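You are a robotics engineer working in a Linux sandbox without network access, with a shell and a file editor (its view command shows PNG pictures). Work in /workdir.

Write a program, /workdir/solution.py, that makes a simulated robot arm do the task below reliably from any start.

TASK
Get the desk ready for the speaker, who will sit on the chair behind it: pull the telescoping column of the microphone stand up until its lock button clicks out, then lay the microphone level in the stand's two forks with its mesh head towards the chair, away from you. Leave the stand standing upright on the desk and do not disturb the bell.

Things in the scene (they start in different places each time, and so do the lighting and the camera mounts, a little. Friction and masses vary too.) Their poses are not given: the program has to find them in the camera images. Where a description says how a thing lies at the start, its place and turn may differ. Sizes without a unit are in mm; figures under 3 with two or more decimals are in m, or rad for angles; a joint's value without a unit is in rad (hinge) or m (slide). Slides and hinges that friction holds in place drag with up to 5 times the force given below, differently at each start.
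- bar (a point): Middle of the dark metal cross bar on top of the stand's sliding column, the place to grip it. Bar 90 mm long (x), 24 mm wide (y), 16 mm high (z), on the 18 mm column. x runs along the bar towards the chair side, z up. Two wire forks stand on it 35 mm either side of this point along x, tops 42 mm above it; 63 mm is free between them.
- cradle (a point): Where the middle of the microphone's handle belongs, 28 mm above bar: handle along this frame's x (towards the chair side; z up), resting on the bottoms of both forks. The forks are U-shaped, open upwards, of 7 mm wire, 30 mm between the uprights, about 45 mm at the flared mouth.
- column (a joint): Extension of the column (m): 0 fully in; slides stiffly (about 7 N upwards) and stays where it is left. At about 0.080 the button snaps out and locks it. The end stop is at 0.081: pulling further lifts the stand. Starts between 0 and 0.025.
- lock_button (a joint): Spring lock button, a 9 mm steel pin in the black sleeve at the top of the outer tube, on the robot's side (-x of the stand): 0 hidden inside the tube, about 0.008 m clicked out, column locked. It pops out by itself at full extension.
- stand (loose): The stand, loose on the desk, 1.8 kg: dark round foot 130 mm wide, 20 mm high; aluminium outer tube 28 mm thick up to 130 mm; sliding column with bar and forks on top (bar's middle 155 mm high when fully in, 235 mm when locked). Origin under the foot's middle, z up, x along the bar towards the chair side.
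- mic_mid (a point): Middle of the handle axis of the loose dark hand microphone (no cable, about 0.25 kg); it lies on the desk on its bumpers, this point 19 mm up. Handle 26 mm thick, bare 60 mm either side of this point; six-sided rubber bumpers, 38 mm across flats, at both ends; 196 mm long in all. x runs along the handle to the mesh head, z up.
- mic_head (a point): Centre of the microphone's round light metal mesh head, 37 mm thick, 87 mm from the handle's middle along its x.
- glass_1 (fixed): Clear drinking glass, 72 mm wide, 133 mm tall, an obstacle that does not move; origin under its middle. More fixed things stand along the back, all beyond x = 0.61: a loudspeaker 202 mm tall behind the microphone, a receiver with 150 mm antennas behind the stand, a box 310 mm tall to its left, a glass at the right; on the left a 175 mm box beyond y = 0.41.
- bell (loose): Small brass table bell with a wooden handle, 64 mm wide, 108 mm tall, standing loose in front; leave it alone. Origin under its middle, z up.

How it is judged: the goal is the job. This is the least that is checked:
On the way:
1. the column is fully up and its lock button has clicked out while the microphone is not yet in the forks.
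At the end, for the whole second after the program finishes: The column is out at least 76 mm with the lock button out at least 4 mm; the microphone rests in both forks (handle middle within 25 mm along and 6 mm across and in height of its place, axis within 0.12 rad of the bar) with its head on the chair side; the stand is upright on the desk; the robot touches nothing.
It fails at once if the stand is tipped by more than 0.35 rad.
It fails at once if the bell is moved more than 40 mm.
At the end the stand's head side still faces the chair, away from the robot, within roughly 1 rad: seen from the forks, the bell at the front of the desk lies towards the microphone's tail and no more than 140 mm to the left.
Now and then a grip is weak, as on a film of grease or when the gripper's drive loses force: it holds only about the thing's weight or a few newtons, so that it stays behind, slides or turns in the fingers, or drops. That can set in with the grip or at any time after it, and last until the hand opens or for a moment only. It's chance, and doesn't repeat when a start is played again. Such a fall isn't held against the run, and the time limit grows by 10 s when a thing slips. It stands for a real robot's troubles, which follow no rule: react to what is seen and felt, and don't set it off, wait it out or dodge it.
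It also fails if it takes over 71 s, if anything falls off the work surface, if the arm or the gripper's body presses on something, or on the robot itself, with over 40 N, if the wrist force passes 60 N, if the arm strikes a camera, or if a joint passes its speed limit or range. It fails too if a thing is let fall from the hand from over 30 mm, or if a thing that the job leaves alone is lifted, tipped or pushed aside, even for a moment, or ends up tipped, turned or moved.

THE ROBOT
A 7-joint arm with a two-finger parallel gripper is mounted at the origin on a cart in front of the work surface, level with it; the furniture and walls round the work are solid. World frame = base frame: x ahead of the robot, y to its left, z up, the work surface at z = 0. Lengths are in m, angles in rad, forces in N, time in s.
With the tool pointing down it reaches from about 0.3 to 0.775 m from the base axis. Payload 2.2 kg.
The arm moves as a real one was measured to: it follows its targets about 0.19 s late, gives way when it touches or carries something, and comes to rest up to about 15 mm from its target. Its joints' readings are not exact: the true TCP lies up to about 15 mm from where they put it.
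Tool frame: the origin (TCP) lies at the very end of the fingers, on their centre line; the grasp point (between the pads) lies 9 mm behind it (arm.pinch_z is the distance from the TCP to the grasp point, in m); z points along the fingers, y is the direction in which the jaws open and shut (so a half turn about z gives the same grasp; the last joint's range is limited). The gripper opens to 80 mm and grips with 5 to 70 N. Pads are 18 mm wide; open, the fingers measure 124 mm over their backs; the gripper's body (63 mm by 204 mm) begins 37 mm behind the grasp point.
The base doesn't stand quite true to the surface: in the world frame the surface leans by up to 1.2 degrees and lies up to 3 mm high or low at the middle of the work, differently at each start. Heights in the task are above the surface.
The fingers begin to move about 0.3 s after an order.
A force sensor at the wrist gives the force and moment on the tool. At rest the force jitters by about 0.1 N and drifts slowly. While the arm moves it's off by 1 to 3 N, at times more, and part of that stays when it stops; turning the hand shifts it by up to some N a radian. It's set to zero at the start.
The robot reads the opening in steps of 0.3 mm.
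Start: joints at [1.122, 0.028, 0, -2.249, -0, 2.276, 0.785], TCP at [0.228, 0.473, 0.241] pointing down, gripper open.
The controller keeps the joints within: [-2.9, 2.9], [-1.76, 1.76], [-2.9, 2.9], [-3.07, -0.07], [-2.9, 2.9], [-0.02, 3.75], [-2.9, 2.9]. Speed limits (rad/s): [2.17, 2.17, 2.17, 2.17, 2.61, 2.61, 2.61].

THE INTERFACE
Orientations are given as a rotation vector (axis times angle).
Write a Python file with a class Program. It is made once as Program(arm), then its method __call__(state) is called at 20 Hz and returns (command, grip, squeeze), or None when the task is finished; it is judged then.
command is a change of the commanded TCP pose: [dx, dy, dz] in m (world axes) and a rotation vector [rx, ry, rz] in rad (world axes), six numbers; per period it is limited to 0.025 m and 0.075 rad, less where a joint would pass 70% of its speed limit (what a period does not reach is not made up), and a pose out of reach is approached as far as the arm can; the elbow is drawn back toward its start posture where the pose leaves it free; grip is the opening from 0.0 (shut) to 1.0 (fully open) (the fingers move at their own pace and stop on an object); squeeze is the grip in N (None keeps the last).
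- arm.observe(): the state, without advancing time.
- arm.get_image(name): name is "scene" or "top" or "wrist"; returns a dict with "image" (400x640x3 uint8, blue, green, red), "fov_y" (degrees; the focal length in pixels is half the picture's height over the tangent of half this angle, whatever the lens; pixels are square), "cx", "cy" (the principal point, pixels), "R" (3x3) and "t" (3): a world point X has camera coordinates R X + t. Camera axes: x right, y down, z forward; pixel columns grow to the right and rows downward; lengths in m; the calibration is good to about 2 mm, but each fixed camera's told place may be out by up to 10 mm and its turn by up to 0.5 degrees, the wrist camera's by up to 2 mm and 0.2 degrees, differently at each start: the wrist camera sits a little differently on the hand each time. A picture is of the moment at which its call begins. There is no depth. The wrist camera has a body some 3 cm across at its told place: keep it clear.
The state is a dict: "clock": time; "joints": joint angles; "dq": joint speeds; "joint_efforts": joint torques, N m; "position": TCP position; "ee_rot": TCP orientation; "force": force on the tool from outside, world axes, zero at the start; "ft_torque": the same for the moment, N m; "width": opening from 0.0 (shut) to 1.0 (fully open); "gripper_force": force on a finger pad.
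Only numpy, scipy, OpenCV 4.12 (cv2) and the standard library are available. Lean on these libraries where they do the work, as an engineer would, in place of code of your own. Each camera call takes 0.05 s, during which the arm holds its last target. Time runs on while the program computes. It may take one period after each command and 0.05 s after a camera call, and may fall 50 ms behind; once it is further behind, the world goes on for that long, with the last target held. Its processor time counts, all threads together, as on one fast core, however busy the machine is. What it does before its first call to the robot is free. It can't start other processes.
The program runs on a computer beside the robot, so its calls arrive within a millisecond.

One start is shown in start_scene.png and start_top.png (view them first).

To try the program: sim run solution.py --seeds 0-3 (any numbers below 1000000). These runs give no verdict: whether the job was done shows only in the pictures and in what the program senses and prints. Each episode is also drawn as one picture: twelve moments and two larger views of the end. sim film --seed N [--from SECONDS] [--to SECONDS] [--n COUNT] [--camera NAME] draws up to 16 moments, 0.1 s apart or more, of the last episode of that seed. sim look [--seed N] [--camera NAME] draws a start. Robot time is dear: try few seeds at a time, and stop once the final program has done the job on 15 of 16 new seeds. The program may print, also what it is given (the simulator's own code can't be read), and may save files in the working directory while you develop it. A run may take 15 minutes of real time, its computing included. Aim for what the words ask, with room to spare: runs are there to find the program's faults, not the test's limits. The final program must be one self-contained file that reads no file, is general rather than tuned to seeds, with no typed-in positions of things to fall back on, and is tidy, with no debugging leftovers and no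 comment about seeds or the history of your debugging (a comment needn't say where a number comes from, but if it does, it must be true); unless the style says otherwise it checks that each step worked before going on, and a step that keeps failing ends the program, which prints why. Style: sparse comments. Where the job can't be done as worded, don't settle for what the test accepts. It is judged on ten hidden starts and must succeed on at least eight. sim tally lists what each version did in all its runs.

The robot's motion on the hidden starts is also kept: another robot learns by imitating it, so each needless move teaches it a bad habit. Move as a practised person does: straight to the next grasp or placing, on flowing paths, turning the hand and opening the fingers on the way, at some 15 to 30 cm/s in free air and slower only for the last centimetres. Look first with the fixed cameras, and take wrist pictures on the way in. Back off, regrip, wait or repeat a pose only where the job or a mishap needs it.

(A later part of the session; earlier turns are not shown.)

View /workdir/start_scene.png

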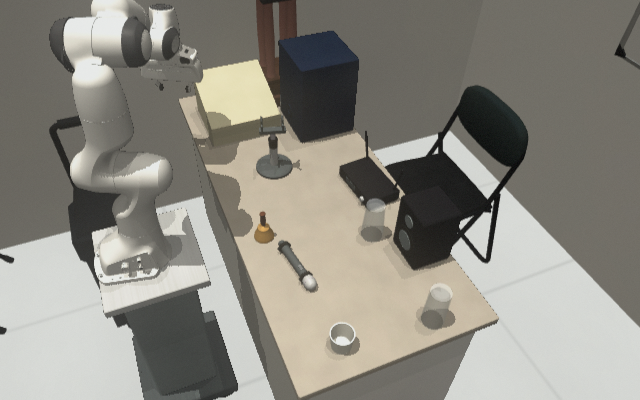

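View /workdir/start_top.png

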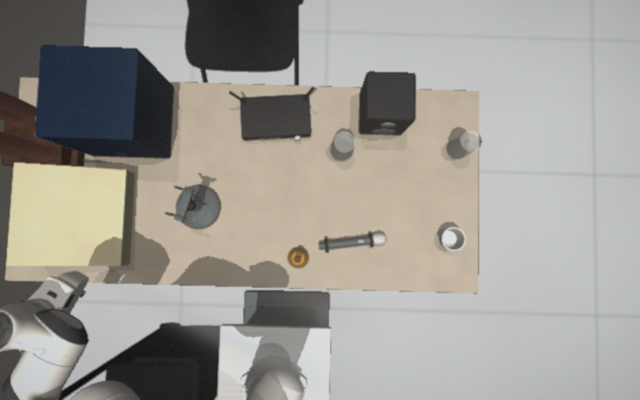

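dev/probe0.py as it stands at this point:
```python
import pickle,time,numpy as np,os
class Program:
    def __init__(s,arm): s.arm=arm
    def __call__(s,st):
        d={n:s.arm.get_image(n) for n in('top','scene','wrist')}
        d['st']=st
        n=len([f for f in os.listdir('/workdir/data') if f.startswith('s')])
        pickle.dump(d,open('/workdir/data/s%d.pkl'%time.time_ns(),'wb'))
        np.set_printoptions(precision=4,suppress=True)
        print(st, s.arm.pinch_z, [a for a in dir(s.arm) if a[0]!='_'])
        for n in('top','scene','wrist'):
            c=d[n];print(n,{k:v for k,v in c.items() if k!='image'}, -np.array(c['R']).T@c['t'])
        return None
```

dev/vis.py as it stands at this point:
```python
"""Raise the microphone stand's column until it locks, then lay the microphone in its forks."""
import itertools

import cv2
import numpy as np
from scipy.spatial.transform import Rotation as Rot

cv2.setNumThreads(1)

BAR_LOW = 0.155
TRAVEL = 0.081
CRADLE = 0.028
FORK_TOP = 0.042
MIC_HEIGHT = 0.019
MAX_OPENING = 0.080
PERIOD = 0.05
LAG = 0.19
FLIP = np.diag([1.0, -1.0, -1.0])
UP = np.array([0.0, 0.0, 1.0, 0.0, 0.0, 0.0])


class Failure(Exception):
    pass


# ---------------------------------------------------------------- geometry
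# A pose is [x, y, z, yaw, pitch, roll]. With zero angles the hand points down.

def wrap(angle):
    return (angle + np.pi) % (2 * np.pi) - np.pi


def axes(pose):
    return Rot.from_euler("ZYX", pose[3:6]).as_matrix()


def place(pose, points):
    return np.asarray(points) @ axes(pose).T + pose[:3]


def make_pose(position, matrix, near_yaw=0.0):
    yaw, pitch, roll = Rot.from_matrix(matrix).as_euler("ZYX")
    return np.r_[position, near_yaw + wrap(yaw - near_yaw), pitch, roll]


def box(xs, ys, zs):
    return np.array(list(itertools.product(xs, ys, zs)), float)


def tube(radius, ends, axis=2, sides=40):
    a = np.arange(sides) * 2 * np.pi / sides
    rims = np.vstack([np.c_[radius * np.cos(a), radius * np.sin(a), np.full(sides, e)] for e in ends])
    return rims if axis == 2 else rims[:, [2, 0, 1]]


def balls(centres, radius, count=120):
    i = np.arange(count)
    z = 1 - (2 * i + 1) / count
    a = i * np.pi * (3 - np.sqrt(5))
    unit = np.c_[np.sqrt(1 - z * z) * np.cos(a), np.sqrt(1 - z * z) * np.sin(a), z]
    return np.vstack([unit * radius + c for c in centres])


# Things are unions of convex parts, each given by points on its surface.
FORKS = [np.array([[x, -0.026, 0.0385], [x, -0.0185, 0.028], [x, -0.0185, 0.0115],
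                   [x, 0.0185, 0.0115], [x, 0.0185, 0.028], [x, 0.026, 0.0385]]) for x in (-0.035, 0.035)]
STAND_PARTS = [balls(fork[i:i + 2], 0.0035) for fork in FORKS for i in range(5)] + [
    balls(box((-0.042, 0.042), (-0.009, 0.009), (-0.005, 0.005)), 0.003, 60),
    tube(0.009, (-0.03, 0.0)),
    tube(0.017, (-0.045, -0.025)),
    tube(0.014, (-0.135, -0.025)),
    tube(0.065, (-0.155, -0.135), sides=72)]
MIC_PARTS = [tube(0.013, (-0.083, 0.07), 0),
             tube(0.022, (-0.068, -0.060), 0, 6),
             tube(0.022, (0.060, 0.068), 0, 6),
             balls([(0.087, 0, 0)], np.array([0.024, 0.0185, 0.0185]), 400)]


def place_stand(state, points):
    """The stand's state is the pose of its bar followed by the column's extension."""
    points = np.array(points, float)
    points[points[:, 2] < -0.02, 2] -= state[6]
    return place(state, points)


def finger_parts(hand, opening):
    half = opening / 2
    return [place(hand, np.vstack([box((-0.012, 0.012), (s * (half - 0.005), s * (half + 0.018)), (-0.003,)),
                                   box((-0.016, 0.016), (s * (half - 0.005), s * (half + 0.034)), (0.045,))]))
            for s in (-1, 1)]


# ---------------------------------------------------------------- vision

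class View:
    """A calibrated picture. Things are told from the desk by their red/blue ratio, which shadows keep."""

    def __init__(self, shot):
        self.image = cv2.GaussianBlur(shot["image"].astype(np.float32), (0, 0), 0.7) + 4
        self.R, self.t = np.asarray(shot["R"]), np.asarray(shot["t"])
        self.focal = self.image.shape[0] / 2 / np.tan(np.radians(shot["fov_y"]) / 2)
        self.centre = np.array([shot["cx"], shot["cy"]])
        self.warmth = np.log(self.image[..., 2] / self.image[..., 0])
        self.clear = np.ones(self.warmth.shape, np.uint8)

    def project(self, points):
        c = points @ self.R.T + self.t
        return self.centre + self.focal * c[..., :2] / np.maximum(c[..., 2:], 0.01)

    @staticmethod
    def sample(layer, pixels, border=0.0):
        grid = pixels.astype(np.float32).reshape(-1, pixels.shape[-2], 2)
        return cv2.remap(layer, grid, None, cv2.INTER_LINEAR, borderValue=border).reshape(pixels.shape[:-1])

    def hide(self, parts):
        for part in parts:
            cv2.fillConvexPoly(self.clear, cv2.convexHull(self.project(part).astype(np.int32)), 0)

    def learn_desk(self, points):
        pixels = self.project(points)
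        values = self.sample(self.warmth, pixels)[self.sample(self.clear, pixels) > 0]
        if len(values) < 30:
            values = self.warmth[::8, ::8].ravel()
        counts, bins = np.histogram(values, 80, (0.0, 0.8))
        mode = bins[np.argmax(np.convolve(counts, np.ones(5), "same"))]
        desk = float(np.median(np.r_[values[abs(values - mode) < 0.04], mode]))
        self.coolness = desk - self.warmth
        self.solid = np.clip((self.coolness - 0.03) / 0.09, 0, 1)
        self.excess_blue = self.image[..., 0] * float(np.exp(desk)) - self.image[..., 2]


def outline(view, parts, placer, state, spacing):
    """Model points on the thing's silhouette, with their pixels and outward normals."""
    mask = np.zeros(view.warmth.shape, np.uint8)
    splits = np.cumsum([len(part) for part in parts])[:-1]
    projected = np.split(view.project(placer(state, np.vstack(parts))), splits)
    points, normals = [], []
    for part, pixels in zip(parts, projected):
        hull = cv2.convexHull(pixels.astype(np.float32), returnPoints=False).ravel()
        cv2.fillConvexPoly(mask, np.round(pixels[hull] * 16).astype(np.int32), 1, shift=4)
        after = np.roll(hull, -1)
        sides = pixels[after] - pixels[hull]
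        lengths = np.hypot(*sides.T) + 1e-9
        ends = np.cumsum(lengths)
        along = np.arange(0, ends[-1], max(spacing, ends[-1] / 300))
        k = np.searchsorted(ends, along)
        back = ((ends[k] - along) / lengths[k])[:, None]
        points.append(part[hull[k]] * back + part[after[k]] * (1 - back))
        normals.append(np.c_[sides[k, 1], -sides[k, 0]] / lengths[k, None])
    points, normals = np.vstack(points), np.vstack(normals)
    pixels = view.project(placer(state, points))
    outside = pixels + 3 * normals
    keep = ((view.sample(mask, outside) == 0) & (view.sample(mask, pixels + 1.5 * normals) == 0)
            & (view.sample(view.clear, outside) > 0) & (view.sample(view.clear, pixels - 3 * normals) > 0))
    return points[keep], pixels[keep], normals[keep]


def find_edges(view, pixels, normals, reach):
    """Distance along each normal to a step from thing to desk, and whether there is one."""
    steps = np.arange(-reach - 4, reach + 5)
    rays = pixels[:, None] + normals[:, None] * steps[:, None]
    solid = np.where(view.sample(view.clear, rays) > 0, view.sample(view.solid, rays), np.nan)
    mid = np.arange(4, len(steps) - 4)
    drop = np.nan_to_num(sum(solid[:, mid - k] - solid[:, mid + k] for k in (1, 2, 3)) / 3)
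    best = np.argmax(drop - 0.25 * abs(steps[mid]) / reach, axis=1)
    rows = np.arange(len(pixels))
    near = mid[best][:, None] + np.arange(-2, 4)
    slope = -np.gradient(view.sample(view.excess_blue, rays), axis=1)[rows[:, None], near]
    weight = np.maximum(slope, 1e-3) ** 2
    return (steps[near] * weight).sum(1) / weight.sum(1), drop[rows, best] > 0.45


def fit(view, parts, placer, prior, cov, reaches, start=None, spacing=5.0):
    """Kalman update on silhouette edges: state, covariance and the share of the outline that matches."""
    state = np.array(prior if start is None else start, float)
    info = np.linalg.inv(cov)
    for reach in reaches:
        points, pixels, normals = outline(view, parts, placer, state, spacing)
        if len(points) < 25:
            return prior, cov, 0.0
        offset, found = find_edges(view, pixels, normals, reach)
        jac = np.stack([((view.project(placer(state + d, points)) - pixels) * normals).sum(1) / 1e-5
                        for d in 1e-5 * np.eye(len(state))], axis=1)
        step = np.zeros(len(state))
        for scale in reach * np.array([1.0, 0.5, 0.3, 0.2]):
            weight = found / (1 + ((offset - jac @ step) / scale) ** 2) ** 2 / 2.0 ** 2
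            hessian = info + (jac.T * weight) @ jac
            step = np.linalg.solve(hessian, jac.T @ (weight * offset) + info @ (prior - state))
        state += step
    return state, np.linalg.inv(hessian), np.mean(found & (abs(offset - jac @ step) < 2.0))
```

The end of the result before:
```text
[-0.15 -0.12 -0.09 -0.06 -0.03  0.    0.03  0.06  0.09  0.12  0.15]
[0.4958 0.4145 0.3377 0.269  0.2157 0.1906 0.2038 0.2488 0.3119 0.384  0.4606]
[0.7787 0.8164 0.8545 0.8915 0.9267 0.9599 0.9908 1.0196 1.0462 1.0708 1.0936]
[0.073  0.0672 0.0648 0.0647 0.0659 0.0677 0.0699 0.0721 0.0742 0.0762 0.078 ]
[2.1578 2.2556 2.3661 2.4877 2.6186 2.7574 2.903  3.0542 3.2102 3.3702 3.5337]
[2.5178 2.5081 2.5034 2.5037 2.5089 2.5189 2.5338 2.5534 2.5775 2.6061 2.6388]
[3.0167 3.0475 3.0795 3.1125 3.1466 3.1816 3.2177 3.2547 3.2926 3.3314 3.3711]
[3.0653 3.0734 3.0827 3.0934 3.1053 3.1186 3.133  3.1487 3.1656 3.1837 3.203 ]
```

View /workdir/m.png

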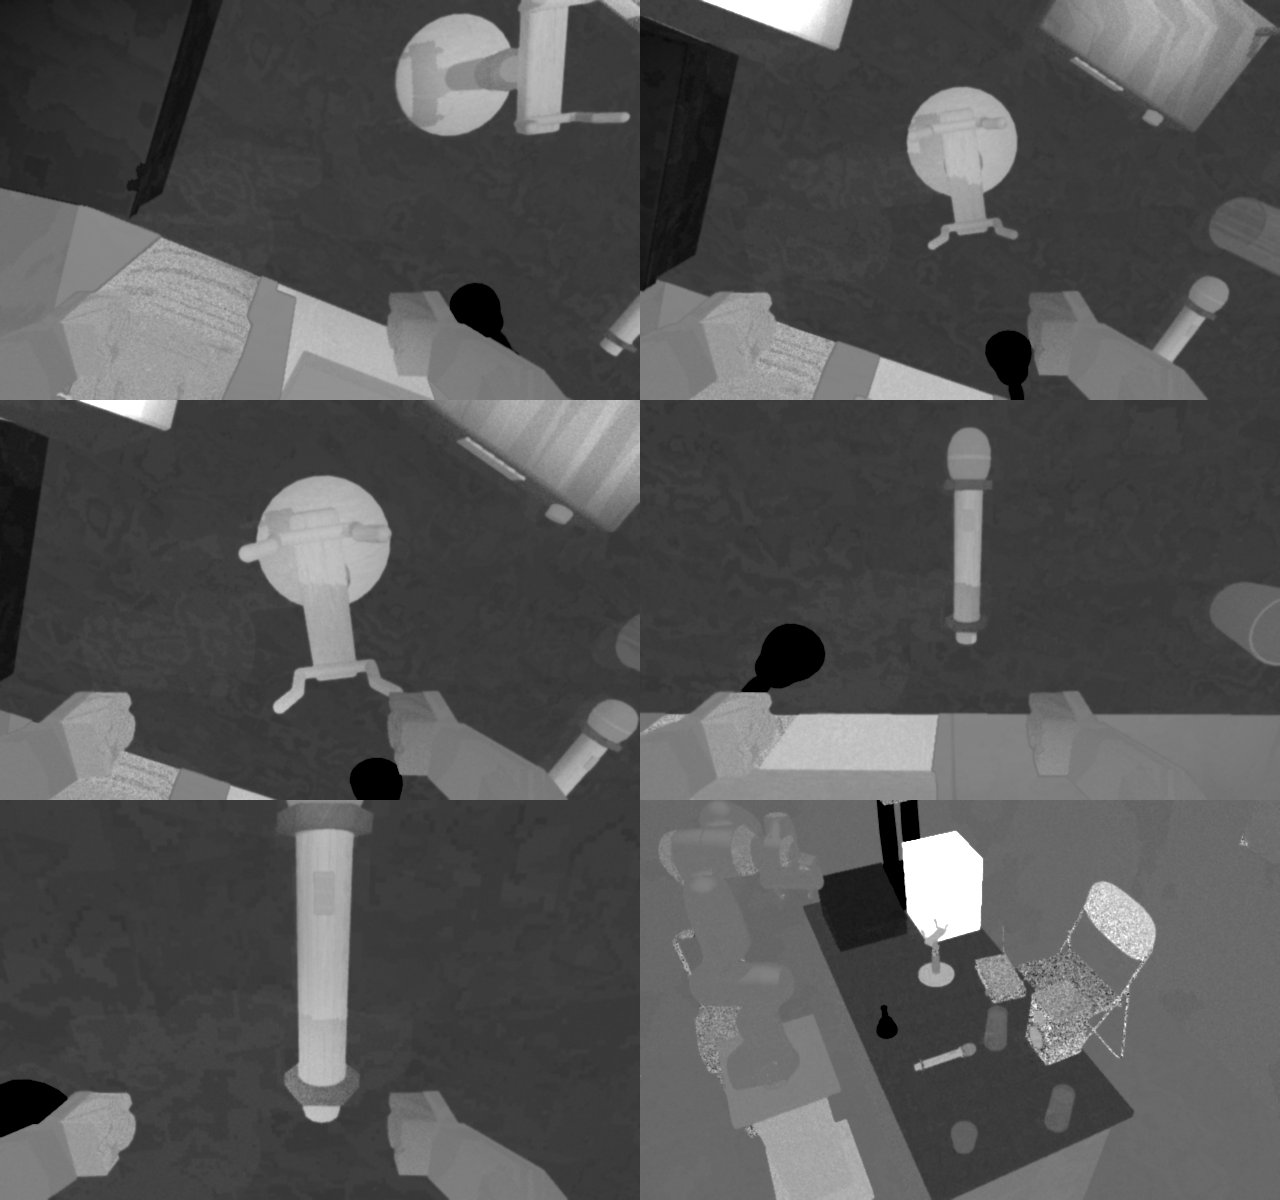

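```bash
cd /workdir; i=0; for f in data/s*.pkl; do mv $f data/c$i.pkl; i=$((i+1)); done
for s in 2 6 11 13 17 19 21 23 26 27 32 33 36; do sim run dev/probe0.py --seeds $s >/dev/null; mv data/s*.pkl data/c$s.pkl; done; ls data
for s in $(seq 40 139); do p=$(sim look --seed $s --camera top | cut -d' ' -f2); mv $p looks/top$s.png; done
python3 - <<'E'
import re
s=open('dev/vis.py').read()
s=s.replace("np.clip((self.coolness - 0.03) / 0.09, 0, 1)","np.clip(np.minimum((self.coolness - 0.015) * 13, 0.4 + self.coolness * 3), 0, 1)")
s=s.replace("np.arange(-2, 4)","np.arange(-3, 4)").replace("> 0.45","> 0.33")
s=s.replace("MIC_PARTS = [tube(0.013, (-0.083, 0.07), 0),","MIC_PARTS = [tube(0.013, (-0.07, 0.07), 0),\n             tube(0.0105, (-0.085, -0.07), 0),")
s=s.replace("box((-0.012, 0.012), (s * (half - 0.005), s * (half + 0.018)), (-0.003,))","box((-0.011, 0.011), (s * (half - 0.004), s * (half + 0.022)), (-0.001,))").replace("half + 0.034","half + 0.038")
s+='''

CELL = 0.004
GRID = np.stack(np.meshgrid(np.arange(0.15, 0.9, CELL), np.arange(-0.65, 0.55, CELL), indexing="ij"), -1)


def plan_view(view, layer, height):
    """The layer as seen from straight above, on a level plane."""
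    return view.sample(layer, view.project(np.dstack([GRID, np.full(GRID.shape[:2], height)])))


def best_match(score):
    """Place and value of the highest score within the arm's reach."""
    score = np.where((np.linalg.norm(GRID, axis=2) < 0.78) & (GRID[..., 0] > 0.25), score, -np.inf)
    index = np.unravel_index(np.argmax(score), score.shape)
    return GRID[index], score[index]


def contrast(layer, inside, outside):
    return cv2.filter2D(layer, -1, (inside / inside.sum() - outside / outside.sum()).astype(np.float32))


def find_foot(view):
    r = np.hypot(*np.mgrid[-21:22, -21:22]) * CELL
    plan = plan_view(view, view.solid, 0.015)
    return best_match(contrast(plan, (r > 0.04) & (r < 0.063), (r > 0.069) & (r < 0.082)))


def mic_score(view, light, xy, yaw):
    """How well a dark handle with desk on both sides and a light head fits each given place and heading."""
    def mean(layer, xs, y):
        c, s = np.cos(yaw)[:, None], np.sin(yaw)[:, None]
        points = np.dstack([xy[:, :1] + c * xs - s * y, xy[:, 1:] + s * xs + c * y, 0 * c * xs + MIC_HEIGHT])
        return view.sample(layer, view.project(points)).mean(1)

    body, handle = np.linspace(-0.078, 0.104, 10), np.linspace(-0.05, 0.05, 4)
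    beside = np.maximum(mean(view.solid, body, 0.03), mean(view.solid, body, -0.03))
    close = mean(view.solid, handle, 0.019) + mean(view.solid, handle, -0.019)
    beyond = mean(view.solid, np.array([-0.1, -0.092, 0.118, 0.126]), 0)
    head = mean(light, np.array([0.08, 0.088, 0.096]), 0) - mean(light, np.array([-0.075, -0.062, 0.06]), 0)
    return mean(view.solid, body, 0) - beside - 0.15 * close - 0.3 * beyond + 0.4 * np.tanh(head)


def search_mic(view, xy, yaw, span):
    """Best place and heading among the given ones, refined within span of it."""
    light = np.log(view.image[..., 1])
    for reach, turn in ((span, 0.1), (span / 3, 0.04), (0, 0)):
        score = mic_score(view, light, xy, yaw)
        k = np.argmax(score)
        steps = box(np.linspace(-reach, reach, 7), np.linspace(-reach, reach, 7), np.linspace(-turn, turn, 5))
        xy, yaw = xy[k] + steps[:, :2], yaw[k] + steps[:, 2]
    return np.r_[xy[0], MIC_HEIGHT, wrap(yaw[0]), 0, 0], score[k]


def find_mic(view):
    r = np.hypot(*np.mgrid[-10:11, -10:11]) * CELL
    ridge = contrast(plan_view(view, view.solid, MIC_HEIGHT), r < 0.012, (r > 0.022) & (r < 0.04))[::2, ::2]
    cells = GRID[::2, ::2].reshape(-1, 2)[np.argsort(-ridge.ravel())[:160]]
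    yaws = np.arange(36) * np.pi / 18
    return search_mic(view, np.repeat(cells, len(yaws), 0), np.tile(yaws, len(cells)), 0.009)


FORK_POINTS = np.vstack([np.linspace(fork[i], fork[i + 1], 4) for fork in FORKS for i in range(5)])
HEAD_POINTS = np.vstack([FORK_POINTS, box(np.linspace(-0.042, 0.042, 8), (-0.009, 0.009), (0.004,))])


def search_head(views, yaws, extensions):
    """Heading and extension that put bar and forks on the silhouettes; views pairs each with its foot."""
    tried = box(yaws, extensions, (0,))
    turned = np.einsum("nij,pj->npi", Rot.from_euler("z", tried[:, :1]).as_matrix(), HEAD_POINTS)
    turned[..., 2] += BAR_LOW + tried[:, 1:2]
    score = sum(view.sample(view.solid * (view.coolness < 0.55), view.project(turned + foot), 0.5).mean(1)
                for view, foot in views)
    return tried[np.argmax(score), :2]
'''
open('dev/vis.py','w').write(s)
E
cat > dev/t3.py <<'E'
import pickle,time,sys,glob
sys.path.insert(0,'dev')
from vis import *
np.set_printoptions(precision=3,suppress=True,linewidth=200)
DESK=box(np.linspace(.33,.6,15),np.linspace(-.4,.3,30),[0])
c0=pickle.load(open('data/c1.pkl','rb'))['top']
R=[];out=[]
for s in range(140):
    c=dict(c0,image=cv2.imread(f'looks/top{s}.png'));t=time.process_time()
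    v=View(c);v.learn_desk(DESK);f,a=find_foot(v);m,b=find_mic(v)
    R.append([s,*f,a,*m[[0,1,3]],b,time.process_time()-t])
    im=c['image'].copy()
    for p in v.project(np.vstack([place(m,[[0,0,0],[.087,0,0]]),np.r_[f,.02]])): cv2.circle(im,tuple(np.round(p).astype(int)),3,(0,0,255),-1)
    out.append(cv2.resize(im[80:290,120:490],None,fx=.54,fy=.54,interpolation=cv2.INTER_AREA))
R=np.array(R);print(R.min(0),R.max(0),R[np.argsort(R[:,3])[:4]],R[np.argsort(R[:,7])[:6]],sep='\n')
cv2.imwrite('m.png',np.vstack([np.hstack(out[i:i+10]) for i in range(0,140,10)]))
out=[]
for s in [0,1,2,6,11,13,17,19,21,23,26,27,32,33,36]:
    d=pickle.load(open(f'data/c{s}.pkl','rb'));V=[]
    for n in('top','scene'):
        v=View(d[n]);v.learn_desk(DESK);f,a=find_foot(v);m,b=find_mic(v);V.append((v,np.r_[f,0]));print(s,n,f,a,m[[0,1,3]],b)
    y,e=search_head(V,np.arange(-.9,.91,.05),np.arange(0,.026,.005));print(y,e);o=[]
    for v,f in V:
        x=np.r_[f[:2],BAR_LOW+e,y,0,0,e];c=v.project(f+[0,0,.1]).astype(int)-50
        im=cv2.resize(v.image[c[1]:c[1]+100,c[0]:c[0]+100].clip(0,255).astype(np.uint8),None,fx=3,fy=3)
        for p in v.project(place(x,np.vstack(FORKS))): cv2.circle(im,tuple(np.round((p-c)*3+1).astype(int)),1,(0,0,255),-1)
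        o.append(im)
    out.append(np.hstack(o))
cv2.imwrite('m2.png',np.vstack([np.hstack(out[i:i+3]) for i in range(0,15,3)]))
E
python3 dev/t3.py
```

View /workdir/m.png

View /workdir/m2.png

```text
c0.pkl
c1.pkl
c11.pkl
c13.pkl
c17.pkl
c19.pkl
c2.pkl
c21.pkl
c23.pkl
c26.pkl
c27.pkl
c32.pkl
c33.pkl
c36.pkl
c6.pkl
p1.pkl
[ 0.     0.406 -0.026  0.719  0.367 -0.447 -3.092  0.9    0.045]
[139.      0.658   0.322   0.968   0.673  -0.1     3.102   1.327   0.088]
[[ 90.      0.474   0.214   0.719   0.467  -0.298   0.544   1.057   0.068]
 [ 70.      0.554   0.206   0.723   0.642  -0.197   0.993   1.089   0.069]
 [ 19.      0.47    0.278   0.735   0.417  -0.19    0.225   1.164   0.076]
 [138.      0.506   0.162   0.736   0.579  -0.353   1.152   1.083   0.065]]
[[ 71.      0.566   0.166   0.767   0.428  -0.432  -0.554   0.9     0.068]
 [ 68.      0.554   0.202   0.739   0.563  -0.227   0.05    0.955   0.067]
 [ 79.      0.618   0.118   0.758   0.436  -0.223   1.222   1.01    0.072]
 [ 90.      0.474   0.214   0.719   0.467  -0.298   0.544   1.057   0.068]
 [116.      0.534   0.322   0.769   0.551  -0.231  -0.903   1.058   0.045]
 [ 54.      0.566   0.07    0.736   0.367  -0.376  -0.738   1.065   0.064]]
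0 top [0.578 0.17 ] 0.89932275 [ 0.439 -0.191 -0.07 ] 1.2537568
0 scene [0.59  0.154] 0.88450235 [ 0.455 -0.201 -0.02 ] 1.1962271
0.5000000000000012 0.025
1 top [0.63  0.106] 0.8977896 [ 0.558 -0.126 -2.598] 1.2280301
1 scene [0.626 0.11 ] 0.70348376 [ 0.558 -0.115 -2.638] 1.0256972
-0.6999999999999998 0.025
2 top [0.582 0.19 ] 0.9442799 [ 0.501 -0.264  0.494] 1.2834144
2 scene [0.566 0.198] 0.8467925 [ 0.492 -0.255  0.454] 1.2041205
-0.4499999999999996 0.015
6 top [0.538 0.198] 0.81021655 [ 0.567 -0.153 -0.953] 1.086746
6 scene [0.542 0.21 ] 0.7526477 [ 0.57  -0.134 -0.947] 1.0723668
-0.2999999999999995 0.005
11 top [0.402 0.222] 0.89887756 [ 0.392 -0.187 -1.89 ] 1.2639484
11 scene [0.394 0.198] 0.850534 [ 0.394 -0.19  -1.84 ] 1.2196169
-0.5499999999999997 0.01
13 top [0.618 0.238] 0.8573915 [ 0.494 -0.35   1.122] 1.1542219
13 scene [0.606 0.226] 0.87783474 [ 0.491 -0.356  1.222] 1.2285185
-0.2999999999999995 0.0
17 top [0.598 0.026] 0.8720607 [ 0.508 -0.276 -0.678] 1.1832275
17 scene [0.606 0.022] 0.8936807 [ 0.515 -0.273 -0.678] 1.2637264
-0.24999999999999944 0.01
19 top [0.47  0.278] 0.7410403 [ 0.409 -0.194  0.175] 1.163202
19 scene [0.446 0.258] 0.82618564 [ 0.384 -0.207  0.195] 1.239753
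-0.5499999999999997 0.01
21 top [0.61  0.126] 0.8249891 [ 0.489 -0.17   2.493] 1.1192458
21 scene [0.602 0.126] 0.8846576 [ 0.489 -0.16   2.493] 1.2191983
-0.49999999999999967 0.025
23 top [0.578 0.078] 0.92602 [ 0.519 -0.191 -0.075] 1.2766256
23 scene [0.574 0.086] 0.7781655 [ 0.524 -0.176 -0.125] 1.0600243
-0.34999999999999953 0.025
26 top [ 0.518 -0.006] 0.8983542 [ 0.573 -0.2    1.551] 1.1769267
26 scene [ 0.514 -0.014] 0.88706154 [ 0.578 -0.194  1.621] 1.2000563
0.250000000000001 0.025
27 top [ 0.478 -0.014] 0.9505935 [ 0.613 -0.274  2.598] 1.2706342
27 scene [ 0.474 -0.01 ] 0.8566165 [ 0.606 -0.264  2.568] 1.1908767
-0.1999999999999994 0.005
32 top [0.486 0.046] 0.9645934 [ 0.451 -0.164  0.678] 1.230448
32 scene [0.474 0.01 ] 0.8863071 [ 0.45  -0.185  0.853] 1.1841706
-0.1999999999999994 0.01
33 top [0.558 0.19 ] 0.91389 [ 0.563 -0.398  0.943] 1.221331
33 scene [0.558 0.17 ] 0.73394406 [ 0.576 -0.4    1.013] 1.0009348
-0.4499999999999996 0.005
36 top [0.482 0.17 ] 0.88831985 [ 0.448 -0.358  3.067] 1.1730217
36 scene [0.494 0.178] 0.88021994 [ 0.459 -0.342  2.997] 1.2887437
-0.24999999999999944 0.015
```

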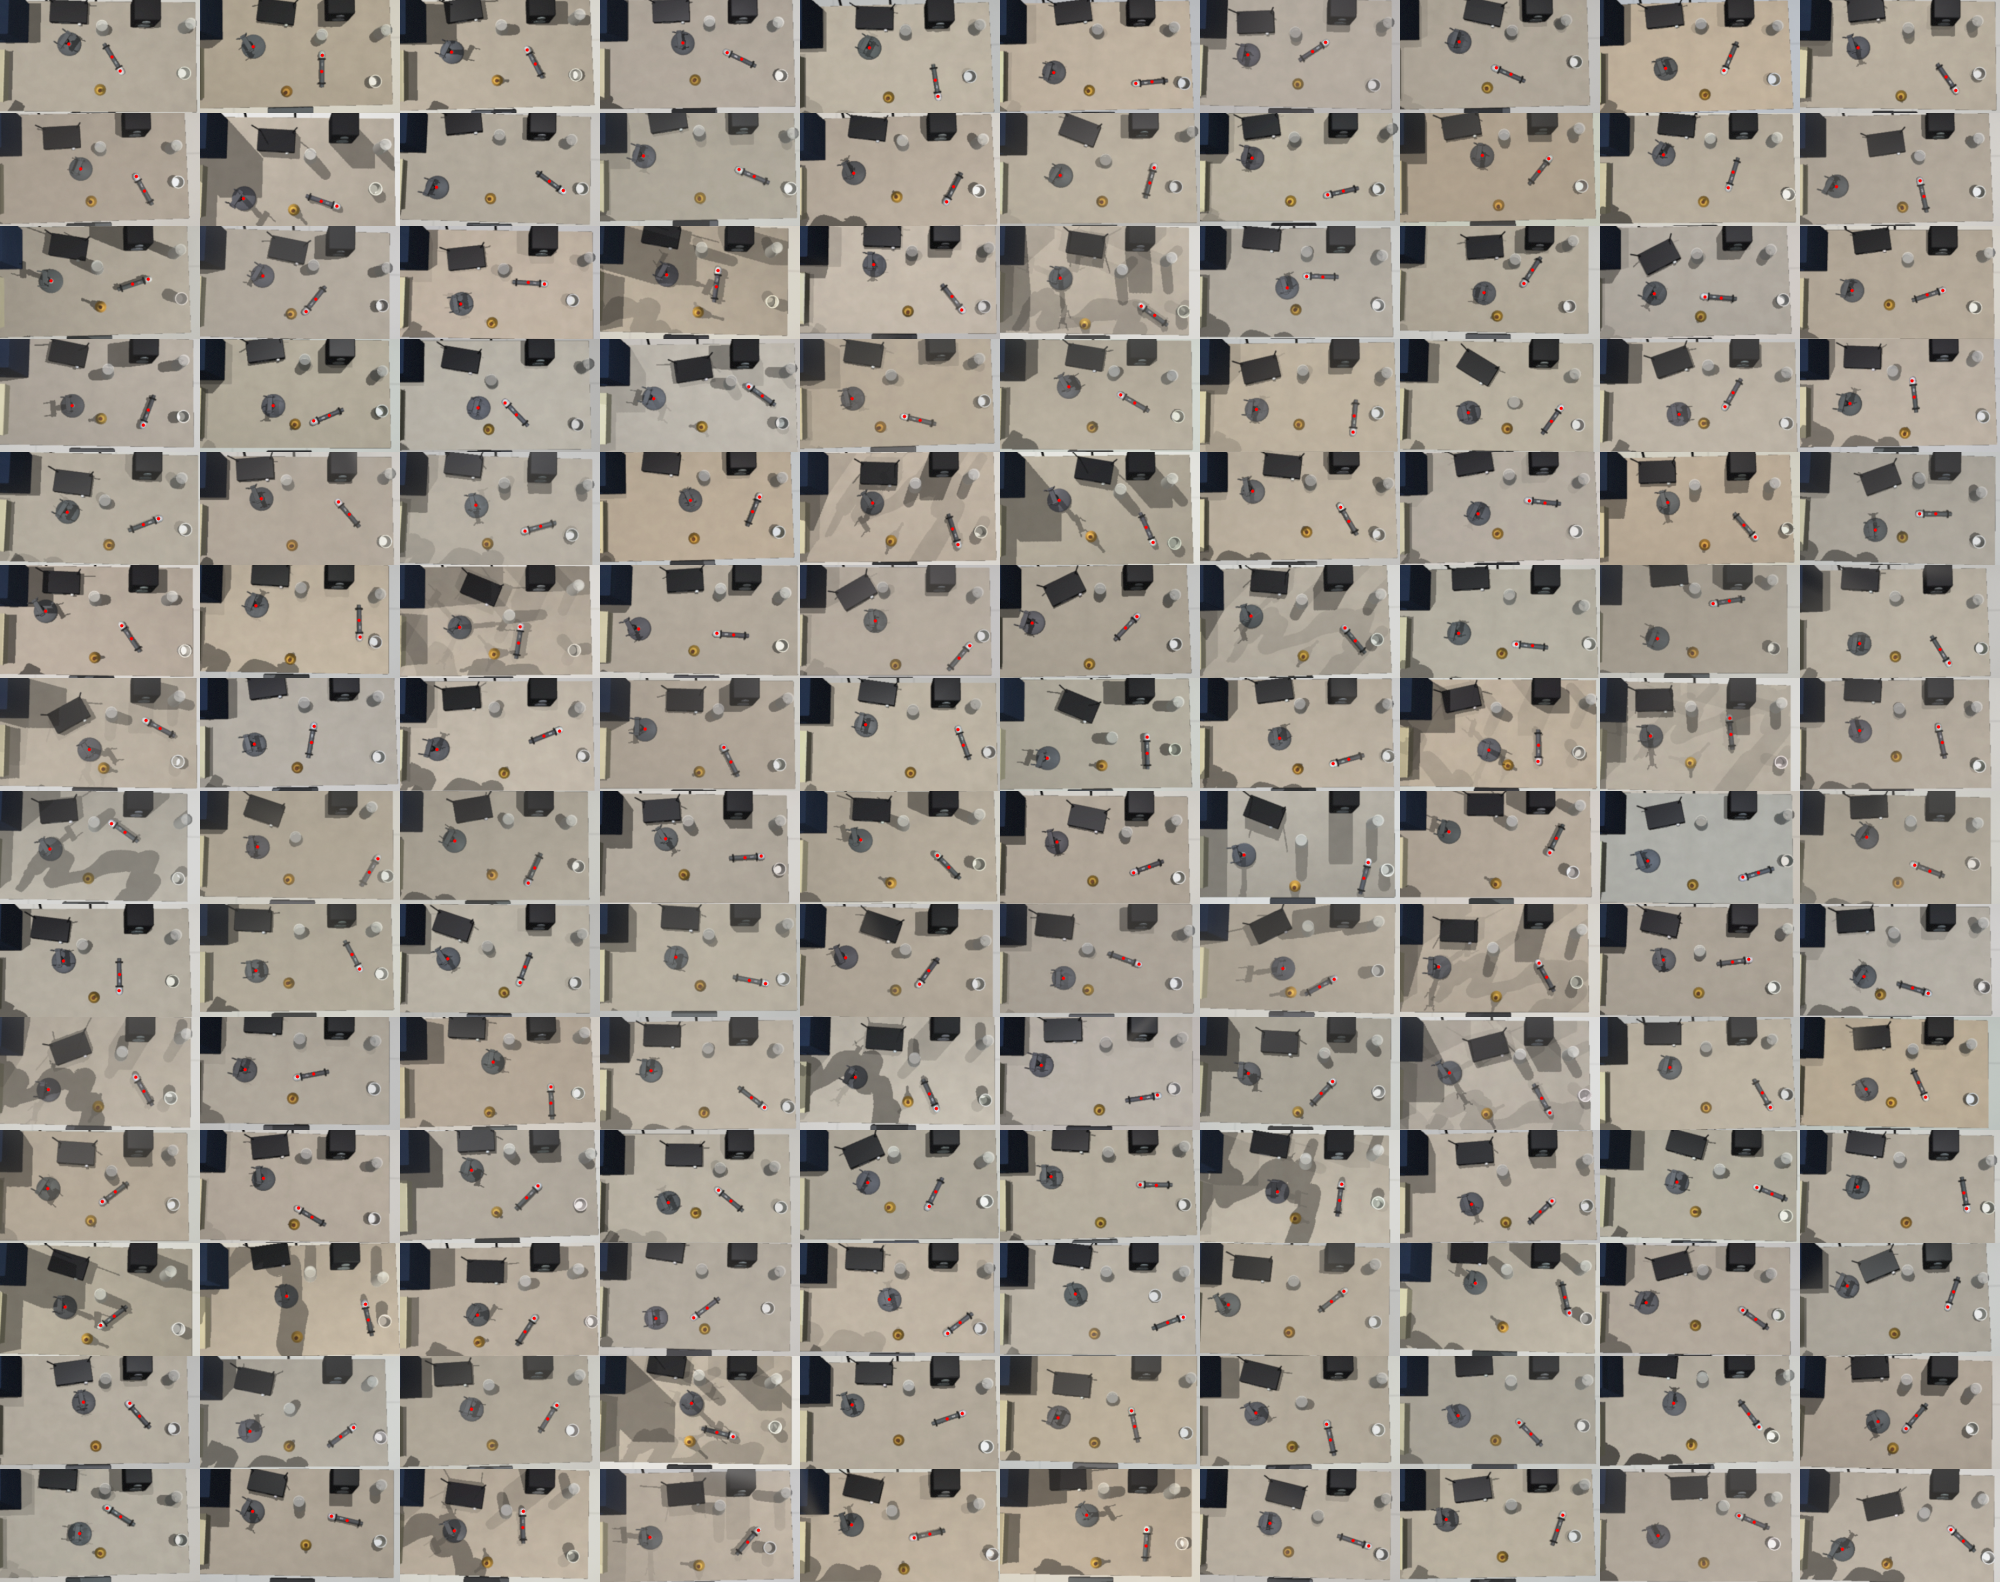

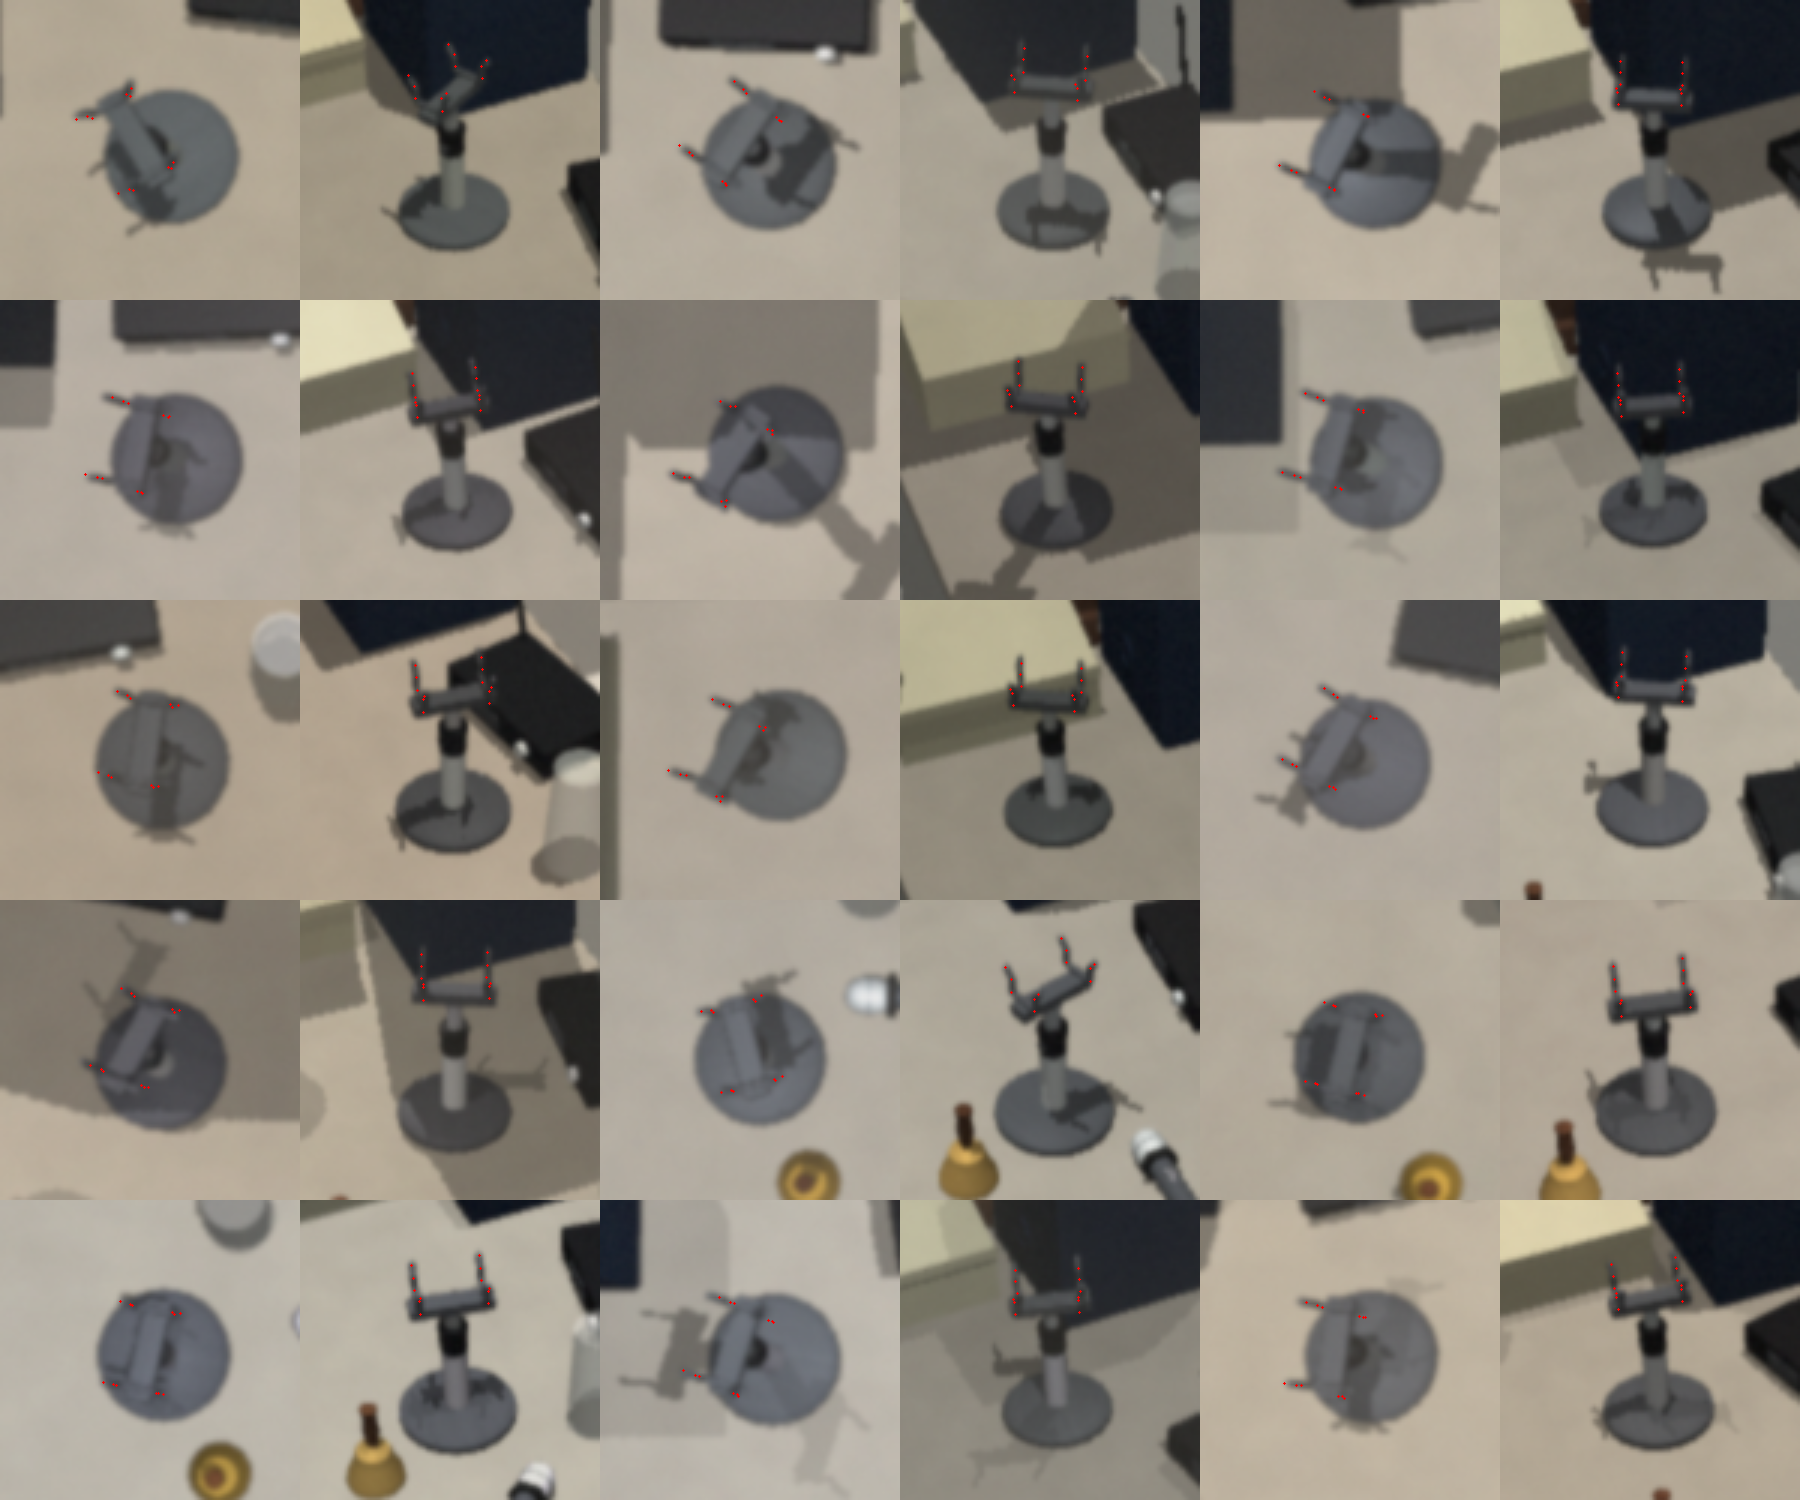

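```bash
cd /workdir; mv data/c0.pkl data/t; mv data/c1.pkl data/c0.pkl; mv data/t data/c1.pkl
for s in 51 58 111 70; do sim run dev/probe0.py --seeds $s >/dev/null; mv data/s*.pkl data/c$s.pkl; done
cat >> dev/vis.py <<'E'


def height_map(top, scene, mic):
    """Heights of what stands on the desk, but for the microphone, carved from both fixed cameras' silhouettes."""
    masks = [cv2.morphologyEx(((view.coolness > 0.022) | (view.coolness < -0.15)).astype(np.uint8),
                              cv2.MORPH_OPEN, np.ones((3, 3), np.uint8)) for view in (top, scene)]
    cover = place(mic, box((-0.092, 0.118), (-0.026, 0.026), (0,)))
    cv2.fillConvexPoly(masks[0], cv2.convexHull(np.round(top.project(cover)).astype(np.int32)), 0)
    cells = GRID.reshape(-1, 2)
    heights = np.zeros(len(cells), np.float32)
    alive = np.flatnonzero((plan_view(top, masks[0], 0.01) > 0) & (GRID[..., 0] > 0.29))
    for z in np.arange(0.01, 0.32, 0.01):
        for view, mask in zip((top, scene), masks):
            u, v = np.round(view.project(np.c_[cells[alive], np.full(len(alive), z)])).astype(int).T
            alive = alive[mask[v.clip(0, mask.shape[0] - 1), u.clip(0, mask.shape[1] - 1)] > 0]
        heights[alive] = z
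    return heights.reshape(GRID.shape[:2])
E
cat > dev/t4.py <<'E'
import pickle,time,sys,glob
sys.path.insert(0,'dev')
from vis import *
np.set_printoptions(precision=3,suppress=True,linewidth=200)
DESK=box(np.linspace(.33,.6,15),np.linspace(-.4,.3,30),[0])
out=[]
for s in [0,2,6,11,13,17,19,21,23,26,27,32,33,36,51,58,111,70]:
    d=pickle.load(open(f'data/c{s}.pkl','rb'));V=[]
    for n in('top','scene'):
        v=View(d[n]);v.learn_desk(DESK);f,a=find_foot(v);m,b=find_mic(v);V.append((v,np.r_[f,0],m))
    y,e=search_head([v[:2] for v in V],np.arange(-.9,.91,.05),np.arange(0,.026,.005))
    sc=V[1][0];sc.t=sc.t+sc.R@(V[1][2]-V[0][2])[:3]
    t=time.process_time();H=height_map(V[0][0],sc,V[0][2]);print(s,time.process_time()-t,'cup',H[(GRID[...,1]<-.42)&(GRID[...,1]>-.56)&(GRID[...,0]<.56)&(GRID[...,0]>.33)].max())
    im=cv2.resize(cv2.applyColorMap((H*1000).clip(0,255).astype(np.uint8),cv2.COLORMAP_TURBO),None,fx=2,fy=2,interpolation=0)
    for p in(V[0][2],np.r_[V[0][1],y,0,0]):
        q=place(p,[[-.032,-.102,0],[.032,-.102,0],[.032,.102,0],[-.032,.102,0]])
        cv2.polylines(im,[((q[:,:2]-GRID[0,0])[:,::-1]/CELL*2+1).astype(np.int32)],True,(255,255,255))
    im=im[::-1,::-1][:330].copy();cv2.putText(im,str(s),(5,320),0,.7,(255,255,255));out.append(im)
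cv2.imwrite('m.png',np.vstack([np.hstack(out[i:i+3]) for i in range(0,18,3)]))
E
python3 dev/t4.py
```

View /workdir/m.png

```text
0 0.05848564600000006 cup 0.12
2 0.05644189700000002 cup 0.13
6 0.054692462 cup 0.13
11 0.06654073599999988 cup 0.13
13 0.05309454499999999 cup 0.16
17 0.06279091200000009 cup 0.13
19 0.05596651099999983 cup 0.13
21 0.05711761099999979 cup 0.17
23 0.05340415200000015 cup 0.13
26 0.06551629500000011 cup 0.13
27 0.052365844000000106 cup 0.13
32 0.04764565799999998 cup 0.13
33 0.04428104300000024 cup 0.12
36 0.05911146299999981 cup 0.13
51 0.07507596499999991 cup 0.17
58 0.046325344000000435 cup 0.13
111 0.06290756699999989 cup 0.16
70 0.05981835399999991 cup 0.11
```

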